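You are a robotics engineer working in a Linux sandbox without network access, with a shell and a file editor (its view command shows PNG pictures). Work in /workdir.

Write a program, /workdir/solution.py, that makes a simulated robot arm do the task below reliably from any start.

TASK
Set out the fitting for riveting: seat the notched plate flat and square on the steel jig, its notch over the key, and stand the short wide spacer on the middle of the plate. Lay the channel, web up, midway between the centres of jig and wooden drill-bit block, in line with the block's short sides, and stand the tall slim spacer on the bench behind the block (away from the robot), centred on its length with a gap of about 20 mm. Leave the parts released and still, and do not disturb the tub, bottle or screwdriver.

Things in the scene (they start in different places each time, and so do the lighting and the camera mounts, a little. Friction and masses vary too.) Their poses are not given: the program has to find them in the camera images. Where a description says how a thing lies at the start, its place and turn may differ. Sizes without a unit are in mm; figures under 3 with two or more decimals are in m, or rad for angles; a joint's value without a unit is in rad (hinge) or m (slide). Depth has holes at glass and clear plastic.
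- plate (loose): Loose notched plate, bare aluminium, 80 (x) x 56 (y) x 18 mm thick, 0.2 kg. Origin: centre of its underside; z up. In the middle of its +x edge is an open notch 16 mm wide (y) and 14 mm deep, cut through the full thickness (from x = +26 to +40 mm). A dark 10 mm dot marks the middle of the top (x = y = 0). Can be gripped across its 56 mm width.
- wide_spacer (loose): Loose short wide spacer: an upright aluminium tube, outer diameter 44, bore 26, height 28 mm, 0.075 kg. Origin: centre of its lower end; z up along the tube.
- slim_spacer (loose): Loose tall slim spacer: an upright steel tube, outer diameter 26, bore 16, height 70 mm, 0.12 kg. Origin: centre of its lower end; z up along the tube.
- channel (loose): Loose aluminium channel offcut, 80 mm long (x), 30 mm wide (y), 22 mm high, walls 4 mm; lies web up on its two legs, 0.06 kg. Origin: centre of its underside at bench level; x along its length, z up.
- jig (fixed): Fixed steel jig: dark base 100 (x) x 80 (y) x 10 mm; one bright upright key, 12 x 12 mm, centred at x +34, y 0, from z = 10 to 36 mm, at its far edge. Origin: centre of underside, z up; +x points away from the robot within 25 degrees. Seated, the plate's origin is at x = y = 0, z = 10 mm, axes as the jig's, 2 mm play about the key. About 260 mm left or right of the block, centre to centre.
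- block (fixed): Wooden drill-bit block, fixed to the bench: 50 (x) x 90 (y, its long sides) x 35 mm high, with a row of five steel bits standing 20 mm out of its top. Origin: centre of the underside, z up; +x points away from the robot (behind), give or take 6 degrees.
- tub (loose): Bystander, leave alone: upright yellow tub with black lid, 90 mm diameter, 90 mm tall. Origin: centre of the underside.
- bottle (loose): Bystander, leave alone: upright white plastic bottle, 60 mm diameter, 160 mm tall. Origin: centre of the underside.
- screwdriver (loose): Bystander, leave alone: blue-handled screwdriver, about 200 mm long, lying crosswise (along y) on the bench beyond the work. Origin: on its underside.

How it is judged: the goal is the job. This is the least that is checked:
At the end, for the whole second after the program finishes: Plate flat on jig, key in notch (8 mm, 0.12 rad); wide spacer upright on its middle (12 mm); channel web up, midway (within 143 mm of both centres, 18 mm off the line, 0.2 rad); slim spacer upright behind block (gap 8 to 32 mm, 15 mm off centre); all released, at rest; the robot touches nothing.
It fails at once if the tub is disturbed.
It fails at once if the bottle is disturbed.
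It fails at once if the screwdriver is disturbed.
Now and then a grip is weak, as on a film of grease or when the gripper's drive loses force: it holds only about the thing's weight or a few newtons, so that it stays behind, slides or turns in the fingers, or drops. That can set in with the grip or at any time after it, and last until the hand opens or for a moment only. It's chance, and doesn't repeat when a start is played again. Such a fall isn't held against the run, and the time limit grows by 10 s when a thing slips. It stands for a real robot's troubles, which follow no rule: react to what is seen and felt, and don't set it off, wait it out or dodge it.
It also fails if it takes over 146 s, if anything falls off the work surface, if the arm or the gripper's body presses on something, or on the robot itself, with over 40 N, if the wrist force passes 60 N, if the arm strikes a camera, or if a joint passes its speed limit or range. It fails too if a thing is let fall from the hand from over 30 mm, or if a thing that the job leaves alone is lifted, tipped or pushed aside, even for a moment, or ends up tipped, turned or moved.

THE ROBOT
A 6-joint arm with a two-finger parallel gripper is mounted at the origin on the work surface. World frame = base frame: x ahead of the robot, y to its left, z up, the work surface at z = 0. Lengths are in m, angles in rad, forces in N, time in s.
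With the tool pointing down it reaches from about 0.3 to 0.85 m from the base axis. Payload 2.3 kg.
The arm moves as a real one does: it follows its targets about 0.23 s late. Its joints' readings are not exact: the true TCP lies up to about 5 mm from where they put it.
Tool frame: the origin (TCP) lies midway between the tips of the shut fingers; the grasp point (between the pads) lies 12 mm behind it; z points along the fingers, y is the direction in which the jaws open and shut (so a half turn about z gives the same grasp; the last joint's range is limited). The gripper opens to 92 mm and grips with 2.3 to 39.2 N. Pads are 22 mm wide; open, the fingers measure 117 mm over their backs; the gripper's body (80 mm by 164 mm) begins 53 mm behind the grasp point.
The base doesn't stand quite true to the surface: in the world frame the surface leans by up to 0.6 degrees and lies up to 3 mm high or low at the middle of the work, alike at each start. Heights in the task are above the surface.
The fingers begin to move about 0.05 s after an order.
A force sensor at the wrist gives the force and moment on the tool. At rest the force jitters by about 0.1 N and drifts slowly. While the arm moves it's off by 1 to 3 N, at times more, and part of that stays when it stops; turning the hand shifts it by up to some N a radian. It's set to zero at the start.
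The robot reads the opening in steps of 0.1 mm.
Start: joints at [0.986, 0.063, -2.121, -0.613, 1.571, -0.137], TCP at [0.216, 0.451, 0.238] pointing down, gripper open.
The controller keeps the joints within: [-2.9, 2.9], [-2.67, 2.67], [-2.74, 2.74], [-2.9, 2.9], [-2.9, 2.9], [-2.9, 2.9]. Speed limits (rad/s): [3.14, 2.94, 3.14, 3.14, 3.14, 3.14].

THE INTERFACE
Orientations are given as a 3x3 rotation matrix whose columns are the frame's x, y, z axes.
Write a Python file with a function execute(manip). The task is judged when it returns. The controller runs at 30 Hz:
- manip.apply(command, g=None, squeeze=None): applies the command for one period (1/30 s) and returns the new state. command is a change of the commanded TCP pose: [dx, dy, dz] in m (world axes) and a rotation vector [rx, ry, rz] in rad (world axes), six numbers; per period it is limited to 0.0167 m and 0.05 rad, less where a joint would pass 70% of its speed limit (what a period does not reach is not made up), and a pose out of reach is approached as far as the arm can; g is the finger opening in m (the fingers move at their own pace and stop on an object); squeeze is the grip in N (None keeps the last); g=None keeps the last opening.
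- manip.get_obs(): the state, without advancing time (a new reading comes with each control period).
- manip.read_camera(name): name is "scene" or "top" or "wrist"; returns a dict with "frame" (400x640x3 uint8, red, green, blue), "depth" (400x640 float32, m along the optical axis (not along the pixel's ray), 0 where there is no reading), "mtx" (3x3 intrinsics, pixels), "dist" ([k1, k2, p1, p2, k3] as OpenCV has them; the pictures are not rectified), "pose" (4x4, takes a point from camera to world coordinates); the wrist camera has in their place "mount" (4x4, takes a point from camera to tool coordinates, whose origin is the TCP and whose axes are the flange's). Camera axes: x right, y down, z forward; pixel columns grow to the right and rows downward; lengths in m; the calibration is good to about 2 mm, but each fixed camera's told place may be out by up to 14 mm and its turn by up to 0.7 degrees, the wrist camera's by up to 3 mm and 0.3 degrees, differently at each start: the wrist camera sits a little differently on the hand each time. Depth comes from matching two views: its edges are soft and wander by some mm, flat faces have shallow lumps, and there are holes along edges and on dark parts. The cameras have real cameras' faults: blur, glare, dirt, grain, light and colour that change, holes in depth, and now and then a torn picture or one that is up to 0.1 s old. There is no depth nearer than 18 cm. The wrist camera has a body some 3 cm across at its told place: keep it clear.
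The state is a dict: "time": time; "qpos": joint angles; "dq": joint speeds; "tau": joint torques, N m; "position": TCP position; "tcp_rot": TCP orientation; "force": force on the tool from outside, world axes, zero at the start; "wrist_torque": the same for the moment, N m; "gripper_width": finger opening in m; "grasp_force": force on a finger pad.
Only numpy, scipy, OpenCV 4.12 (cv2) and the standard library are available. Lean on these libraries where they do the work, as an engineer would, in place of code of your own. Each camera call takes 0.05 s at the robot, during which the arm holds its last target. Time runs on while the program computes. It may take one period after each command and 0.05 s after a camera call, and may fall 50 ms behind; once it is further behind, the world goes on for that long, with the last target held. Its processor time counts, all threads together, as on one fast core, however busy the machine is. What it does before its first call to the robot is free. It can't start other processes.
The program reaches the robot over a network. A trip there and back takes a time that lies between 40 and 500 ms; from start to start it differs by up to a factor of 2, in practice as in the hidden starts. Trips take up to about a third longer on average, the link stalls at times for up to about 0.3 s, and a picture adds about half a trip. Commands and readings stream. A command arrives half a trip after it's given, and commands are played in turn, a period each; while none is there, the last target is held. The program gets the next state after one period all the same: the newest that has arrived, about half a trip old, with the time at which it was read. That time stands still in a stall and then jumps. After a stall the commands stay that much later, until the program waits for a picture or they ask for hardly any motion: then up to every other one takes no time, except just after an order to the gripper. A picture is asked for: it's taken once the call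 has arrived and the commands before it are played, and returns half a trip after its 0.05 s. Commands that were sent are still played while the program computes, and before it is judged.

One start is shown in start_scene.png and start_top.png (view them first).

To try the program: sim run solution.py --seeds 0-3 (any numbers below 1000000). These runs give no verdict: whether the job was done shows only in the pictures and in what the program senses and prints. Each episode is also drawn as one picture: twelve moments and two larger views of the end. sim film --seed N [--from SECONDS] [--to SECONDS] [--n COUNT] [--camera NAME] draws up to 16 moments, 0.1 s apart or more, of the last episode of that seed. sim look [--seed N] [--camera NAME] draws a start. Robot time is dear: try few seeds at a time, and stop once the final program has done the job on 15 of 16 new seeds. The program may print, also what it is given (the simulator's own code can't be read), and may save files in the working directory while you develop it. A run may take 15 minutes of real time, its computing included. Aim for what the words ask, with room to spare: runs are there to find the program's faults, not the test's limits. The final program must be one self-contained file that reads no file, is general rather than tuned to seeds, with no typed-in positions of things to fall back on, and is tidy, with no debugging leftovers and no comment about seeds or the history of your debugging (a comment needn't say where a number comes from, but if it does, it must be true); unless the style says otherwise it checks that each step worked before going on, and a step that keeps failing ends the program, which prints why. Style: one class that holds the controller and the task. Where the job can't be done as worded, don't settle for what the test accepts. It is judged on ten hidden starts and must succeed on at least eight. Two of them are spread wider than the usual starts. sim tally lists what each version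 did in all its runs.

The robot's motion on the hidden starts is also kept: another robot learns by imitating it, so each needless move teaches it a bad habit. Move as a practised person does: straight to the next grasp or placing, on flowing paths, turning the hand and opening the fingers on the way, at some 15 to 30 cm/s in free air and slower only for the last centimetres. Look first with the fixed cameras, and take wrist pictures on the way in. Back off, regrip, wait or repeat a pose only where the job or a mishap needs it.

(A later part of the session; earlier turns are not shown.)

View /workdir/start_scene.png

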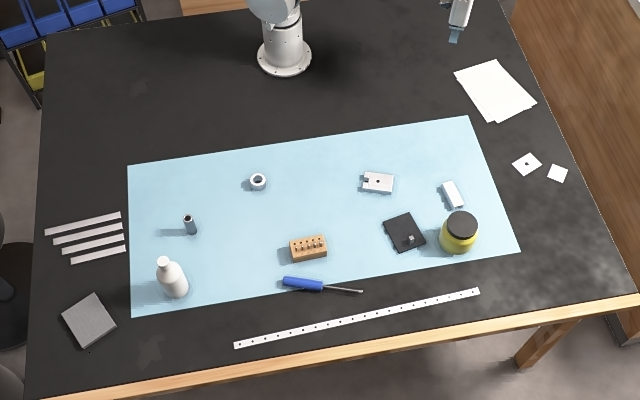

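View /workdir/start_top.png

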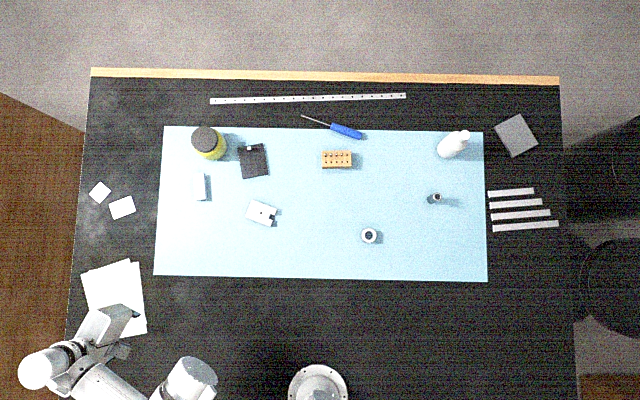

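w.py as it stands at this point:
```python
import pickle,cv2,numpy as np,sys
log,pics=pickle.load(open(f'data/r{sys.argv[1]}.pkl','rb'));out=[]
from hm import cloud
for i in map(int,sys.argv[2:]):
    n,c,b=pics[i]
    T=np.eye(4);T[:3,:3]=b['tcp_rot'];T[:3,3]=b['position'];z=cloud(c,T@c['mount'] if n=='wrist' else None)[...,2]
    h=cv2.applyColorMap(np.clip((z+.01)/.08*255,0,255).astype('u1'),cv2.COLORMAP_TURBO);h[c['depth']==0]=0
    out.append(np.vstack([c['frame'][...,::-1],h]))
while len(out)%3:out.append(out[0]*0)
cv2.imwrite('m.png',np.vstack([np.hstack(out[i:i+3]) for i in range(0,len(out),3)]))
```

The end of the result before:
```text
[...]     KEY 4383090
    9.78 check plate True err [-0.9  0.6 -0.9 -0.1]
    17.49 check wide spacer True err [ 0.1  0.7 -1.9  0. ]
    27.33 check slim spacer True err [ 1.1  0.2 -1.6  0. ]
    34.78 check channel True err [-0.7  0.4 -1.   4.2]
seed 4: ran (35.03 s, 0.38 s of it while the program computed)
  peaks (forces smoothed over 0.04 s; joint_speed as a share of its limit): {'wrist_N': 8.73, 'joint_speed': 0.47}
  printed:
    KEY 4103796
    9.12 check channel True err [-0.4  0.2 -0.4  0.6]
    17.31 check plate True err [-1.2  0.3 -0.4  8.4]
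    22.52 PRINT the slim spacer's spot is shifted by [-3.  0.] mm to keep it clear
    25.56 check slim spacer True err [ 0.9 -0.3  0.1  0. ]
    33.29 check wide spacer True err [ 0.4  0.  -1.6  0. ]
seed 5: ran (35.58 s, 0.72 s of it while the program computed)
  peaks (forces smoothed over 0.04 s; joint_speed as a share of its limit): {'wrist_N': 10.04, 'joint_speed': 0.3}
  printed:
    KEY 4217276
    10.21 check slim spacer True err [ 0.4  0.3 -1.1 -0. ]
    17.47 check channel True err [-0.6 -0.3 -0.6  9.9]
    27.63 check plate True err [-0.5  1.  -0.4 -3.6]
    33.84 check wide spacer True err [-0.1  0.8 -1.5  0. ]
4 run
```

```bash
cd /workdir; cat data/r2.txt; grep -hE "find|held|pick|touched|view" data/r[345].txt | cut -c1-110; cat > fm.py <<'E'
import pickle,numpy as np,sys
np.set_printoptions(suppress=True,linewidth=200)
for s in sys.argv[1:]:
    log,_=pickle.load(open(f'data/r{s}.pkl','rb'));last=-9
    F=np.array([o['force'] for _,_,o,_ in log]);n=np.linalg.norm(F,axis=1)
    for i in range(len(n)):
        if n[i]>9 and n[i]==n[max(0,i-20):i+20].max(): print(s,round(log[i][2]['time'],2),F[i].round(1),(log[i][2]['position']*1000).round(),round(log[i][2]['gripper_width'],3))
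E
python3 fm.py 2 3 4 5; python3 w.py 4 9 10 6 7 12 13
```

View /workdir/m.png

```text
0.00 look_over_bench tub[  713.   345. -2257.] bottle[  717.  -355. -2618.] block[676.  19. -39.] screwdriver[ 759.  -37. 1380.] plate[ 501. -119. 2399.] channel[ 602.  290. -544.] wide spacer[ 531. -246. -965.] slim spacer[ 480.    7. 1988.] jig[ 659. -234. -381.]
2.96 move [480.2   6.6 120.  416.7   0. ] arrived
3.16 settle arrived F[ 0.3 -0.7  0.4]
3.29 wrist_view #2 bench 2.5
3.29   find slim spacer ('upright', [463.3, 7.8, 0.0, 1741.9], 0.101, 3.42)
4.26 move [463.3   7.8  40.  171.1   0. ] arrived
4.33 settle arrived F[ 0.4  0.1 -0.4]
4.72 pick True room 16.0 w 0.0260 gf 22.0
6.06 move [648.5  20.8 124.2 -38.9   0. ] arrived
6.29 settle arrived F[ 0.   0.1 -1.5]
6.42 wrist_view #3 bench 2.0
6.42   held slim spacer [-1.3 -0.7] 0.037
6.42   find block ('upright', [661.8, 19.7, 0.0, -80.1], 0.113, 1.3)
8.05 move [722.1  15.5  42.5 -80.1   0. ] arrived
8.55 settle arrived F[0.1 0.2 0.1]
9.38 wrist_view #4 bench 2.0
9.38   find slim spacer ('upright', [720.0, 16.2, -2.7, -80.1], 0.103, 3.31)
9.38 check slim spacer True err [ 0.5  1.2 -2.7  0. ]
10.81 move [ 486.6 -118.3   85.  -742.2    0. ] arrived
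11.07 settle arrived F[-0.2  0.1  2.3]
11.22 wrist_view #5 bench 2.0
11.22   find plate ('upright', [486.7, -116.6, 0.0, 2404.2], 0.07, 0.96)
14.57 move [ 486.7 -116.6    5.  2404.2    0. ] arrived
14.64 settle arrived F[-0.   0.8 -0.3]
15.04 pick True room 23.2 w 0.0558 gf 22.0
17.91 move [ 620.6 -222.8   69.1 -381.     0. ] arrived
18.31 settle arrived F[ 0.5  0.1 -2.4]
18.44 wrist_view #6 bench 1.6
18.44   held plate [-3.4  0. ] 0.029
18.44   find jig ('upright', [641.8, -236.1, 0.0, -357.3], 0.136, 0.69)
19.62 move [ 644.3 -237.1   17.4 -357.3    0. ] arrived
19.98 settle arrived F[ 0.1 -0.5 -0.5]
20.73 wrist_view #7 bench 1.6
20.73   find plate ('upright', [641.3, -235.3, 9.5, -357.7], 0.06, 1.03)
20.73 check plate True err [-0.5  0.8 -0.5 -0.4]
21.63 move [ 514.2 -247.7   85.  -441.1    0. ] arrived
21.83 settle arrived F[ 0.4 -1.2  1.7]
21.97 wrist_view #8 bench 1.6
21.97   find wide spacer ('upright', [516.7, -244.8, 0.0, -585.1], 0.127, 1.45)
22.83 move [ 516.7 -244.8    9.  -323.3    0. ] arrived
22.90 settle arrived F[-0.3  0.  -0.4]
23.30 pick True room 22.5 w 0.0436 gf 22.0
24.57 move [ 613.8 -225.    81.1 -357.7    0. ] arrived
24.80 settle arrived F[ 0.3  1.  -1.3]
24.94 wrist_view #9 bench 1.8
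24.94   held wide spacer [-1.2  0.3] 0.018
24.94   find plate ('upright', [640.9, -235.7, 9.5, -361.8], 0.08, 1.04)
25.80 move [ 642.5 -236.6   39.4 -361.8    0. ] arrived
26.27 settle arrived F[-0.3 -0.5  0.2]
27.18 wrist_view #10 bench 1.8
27.18   find wide spacer ('upright', [641.3, -235.6, 25.5, -361.8], 0.143, 1.8)
27.18 check wide spacer True err [ 0.4  0.  -2.5  0. ]
29.57 move [ 587.8  291.2   85.  -544.1    0. ] arrived
29.81 settle arrived F[-0.5 -0.2  0.7]
29.94 wrist_view #11 bench 3.1
29.94   find channel ('upright', [590.1, 291.0, 0.0, -563.8], 0.077, 1.02)
30.63 move [ 577.4  299.     7.  -563.8    0. ] arrived
30.98 settle arrived F[0.2 0.3 0.2]
31.48 pick True room 1.3 w 0.0299 gf 22.0
33.60 move [ 636.9 -107.    97.8  -80.1    0. ] arrived
33.94 settle arrived F[ 0.9 -0.6 -0.7]
34.09 wrist_view #12 bench 1.9
34.09   held channel [-1.   0.5] 0.034
34.09   find block ('upright', [662.4, 19.6, 0.0, -87.7], 0.1, 1.41)
35.12 move [ 638.2 -107.5    8.1  -87.7    0. ] arrived
35.69 settle arrived F[-0.1 -0.3 -0.6]
36.46 wrist_view #13 bench 1.9
36.46   find channel ('upright', [652.2, -108.1, -0.8, -79.9], 0.056, 1.03)
36.46 check channel True err [ 0.1  0.1 -0.8  7.8]
36.79 settle arrived F[0.  0.  0.3]
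3.28 wrist_view #2 bench 5.2
3.28   find plate ('upright', [475.4, 41.3, 0.0, 2111.2], 0.068, 0.97)
4.68 pick True room 60.0 w 0.0558 gf 22.0
7.59 wrist_view #3 bench 5.1
7.59   held plate [-0.2  0.5] 0.04
7.59   find jig ('upright', [639.7, 174.7, 0.0, -185.2], 0.154, 0.62)
9.78 wrist_view #4 bench 5.1
9.78   find plate ('upright', [638.7, 175.2, 9.1, -185.3], 0.072, 1.03)
11.70 wrist_view #5 bench 6.3
11.70   find wide spacer ('upright', [535.9, 448.6, 0.0, 2564.6], 0.12, 1.46)
13.10 pick True room 51.0 w 0.0426 gf 22.0
15.41 wrist_view #6 bench 5.1
15.41   held wide spacer [-0.7  0.2] 0.017
15.41   find plate ('upright', [639.5, 175.3, 9.1, -187.6], 0.079, 1.01)
17.49 wrist_view #7 bench 5.1
17.49   find wide spacer ('upright', [639.6, 176.0, 26.1, -187.6], 0.103, 1.86)
20.51 wrist_view #8 bench 4.3
20.51   find slim spacer ('upright', [555.3, -414.2, 0.0, -1839.4], 0.084, 3.36)
21.94 pick True room 22.0 w 0.0251 gf 21.9
24.21 wrist_view #9 bench 4.4
24.21   held slim spacer [-0.5 -0.5] 0.026
24.21   find block ('upright', [634.2, -85.9, 0.0, 21.0], 0.157, 1.31)
27.33 wrist_view #10 bench 4.4
27.33   find slim spacer ('upright', [693.3, -84.5, -1.6, 21.0], 0.071, 3.35)
28.98 wrist_view #11 bench 4.6
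28.98   find channel ('upright', [487.3, -156.8, 0.0, 792.3], 0.07, 1.04)
30.43 pick True room 17.0 w 0.0298 gf 22.0
32.48 wrist_view #12 bench 4.7
32.48   held channel [-0.   0.6] 0.037
32.48   find block ('upright', [635.7, -85.5, 0.0, 10.9], 0.11, 1.34)
34.78 wrist_view #13 bench 4.7
34.78   find channel ('upright', [637.0, 45.0, -1.0, 15.1], 0.057, 1.0)
3.45 wrist_view #2 bench -0.2
3.45   find channel ('upright', [547.1, 26.2, 0.0, -1038.7], 0.061, 1.03)
5.04 pick True room 17.0 w 0.0299 gf 22.0
6.74 wrist_view #3 bench -1.3
6.74   held channel [-0.3  0.7] 0.026
6.74   find jig ('upright', [669.5, -166.9, 0.0, -273.3], 0.095, 0.95)
6.74   find block ('upright', [689.9, 93.0, 0.0, -88.4], 0.1, 1.34)
9.12 wrist_view #4 bench -1.3
9.12   find channel ('upright', [679.3, -36.8, -0.4, -87.8], 0.054, 1.01)
11.14 wrist_view #5 bench -1.2
11.14   find plate ('upright', [625.0, -273.1, 0.0, 1503.6], 0.068, 0.95)
12.55 pick True room 46.0 w 0.0559 gf 22.0
15.04 wrist_view #6 bench -1.1
15.04   held plate [-0.6  1. ] 0.034
15.04   find jig ('upright', [669.4, -167.3, 0.0, -276.3], 0.154, 0.59)
17.31 wrist_view #7 bench -1.1
17.31   find plate ('upright', [668.2, -167.0, 9.6, -267.9], 0.06, 1.02)
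18.97 wrist_view #8 bench -0.7
18.97   find slim spacer ('upright', [453.0, -116.0, 0.0, -1992.9], 0.079, 3.26)
20.37 pick True room 22.0 w 0.0260 gf 22.0
22.52 wrist_view #9 bench -0.6
22.52   held slim spacer [-1.9  0.5] 0.03
22.52   find block ('upright', [689.7, 92.8, 0.0, -76.8], 0.129, 1.31)
25.56 wrist_view #10 bench -0.6
25.56   find slim spacer ('upright', [745.4, 88.3, 0.1, -76.8], 0.072, 3.44)
27.08 wrist_view #11 bench 0.0
27.08   find wide spacer ('upright', [628.5, 227.5, 0.0, -281.4], 0.113, 1.46)
28.57 pick True room 15.3 w 0.0438 gf 22.0
31.20 wrist_view #12 bench -0.8
31.20   held wide spacer [-1.4  0.8] 0.022
31.20   find plate ('upright', [668.8, -166.4, 9.6, -270.3], 0.081, 1.03)
33.29 wrist_view #13 bench -0.8
33.29   find wide spacer ('upright', [669.3, -166.4, 26.4, -270.3], 0.112, 1.85)
3.64 wrist_view #2 bench 0.7
3.64   find slim spacer ('upright', [485.1, 51.1, 0.0, -1073.4], 0.08, 3.25)
5.30 pick True room 22.0 w 0.0260 gf 21.9
6.97 wrist_view #3 bench 0.1
6.97   held slim spacer [ 0.1 -1. ] 0.021
6.97   find block ('upright', [632.1, -42.2, 0.0, -52.3], 0.123, 1.29)
10.21 wrist_view #4 bench 0.1
10.21   find slim spacer ('upright', [690.4, -45.0, -1.1, -52.3], 0.085, 3.28)
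11.75 wrist_view #5 bench 0.1
11.75   find channel ('upright', [521.6, -38.7, 0.0, -2830.8], 0.07, 1.02)
13.19 pick True room 17.0 w 0.0299 gf 22.0
14.98 wrist_view #6 bench 0.4
14.98   held channel [0.7 0.3] 0.028
14.98   find jig ('upright', [653.1, 218.5, 0.0, -314.4], 0.095, 0.94)
14.98   find block ('upright', [632.9, -41.2, 0.0, -44.9], 0.088, 1.35)
17.47 wrist_view #7 bench 0.4
17.47   find channel ('upright', [642.4, 88.4, -0.6, -34.9], 0.059, 1.0)
20.43 wrist_view #8 bench -0.0
20.43   find plate ('upright', [595.3, -290.7, 0.0, -2592.5], 0.068, 0.98)
21.82 pick True room 19.2 w 0.0559 gf 22.0
24.97 wrist_view #9 bench 0.8
24.97   held plate [ 0.5 -0.3] 0.039
24.97   find jig ('upright', [653.3, 218.5, 0.0, -312.8], 0.135, 0.54)
26.85 settle touched F[-1.   0.1  6. ]
27.63 wrist_view #10 bench 0.8
27.63   find plate ('upright', [652.8, 219.5, 9.6, -316.3], 0.06, 1.03)
28.88 wrist_view #11 bench 1.2
28.88   find wide spacer ('upright', [595.6, 326.1, 0.0, -121.1], 0.105, 1.46)
30.28 pick True room 18.2 w 0.0429 gf 22.0
31.72 wrist_view #12 bench 0.7
31.72   held wide spacer [-0.9 -0.6] 0.018
31.72   find plate ('upright', [653.1, 220.3, 9.6, -317.9], 0.082, 1.02)
33.84 wrist_view #13 bench 0.7
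33.84   find wide spacer ('upright', [653.0, 221.1, 26.5, -317.9], 0.107, 1.84)
2 15.15 [-14.6   3.3  16.8] [ 487. -117.    9.] 0.056
2 23.33 [-7.6  3.2 10.7] [ 517. -245.   13.] 0.044
3 4.82 [-14.2   0.2  16.5] [476.  41.  12.] 0.056
3 13.28 [-4.6 -3.8  7.5] [537. 449.  17.] 0.043
3 30.57 [-8.2  1.9 11. ] [ 488. -157.   13.] 0.03
4 5.12 [-4.2  1.2  8.1] [548.  26.   8.] 0.03
5 13.26 [-5.6  0.6  9.4] [522. -39.   9.] 0.03
```

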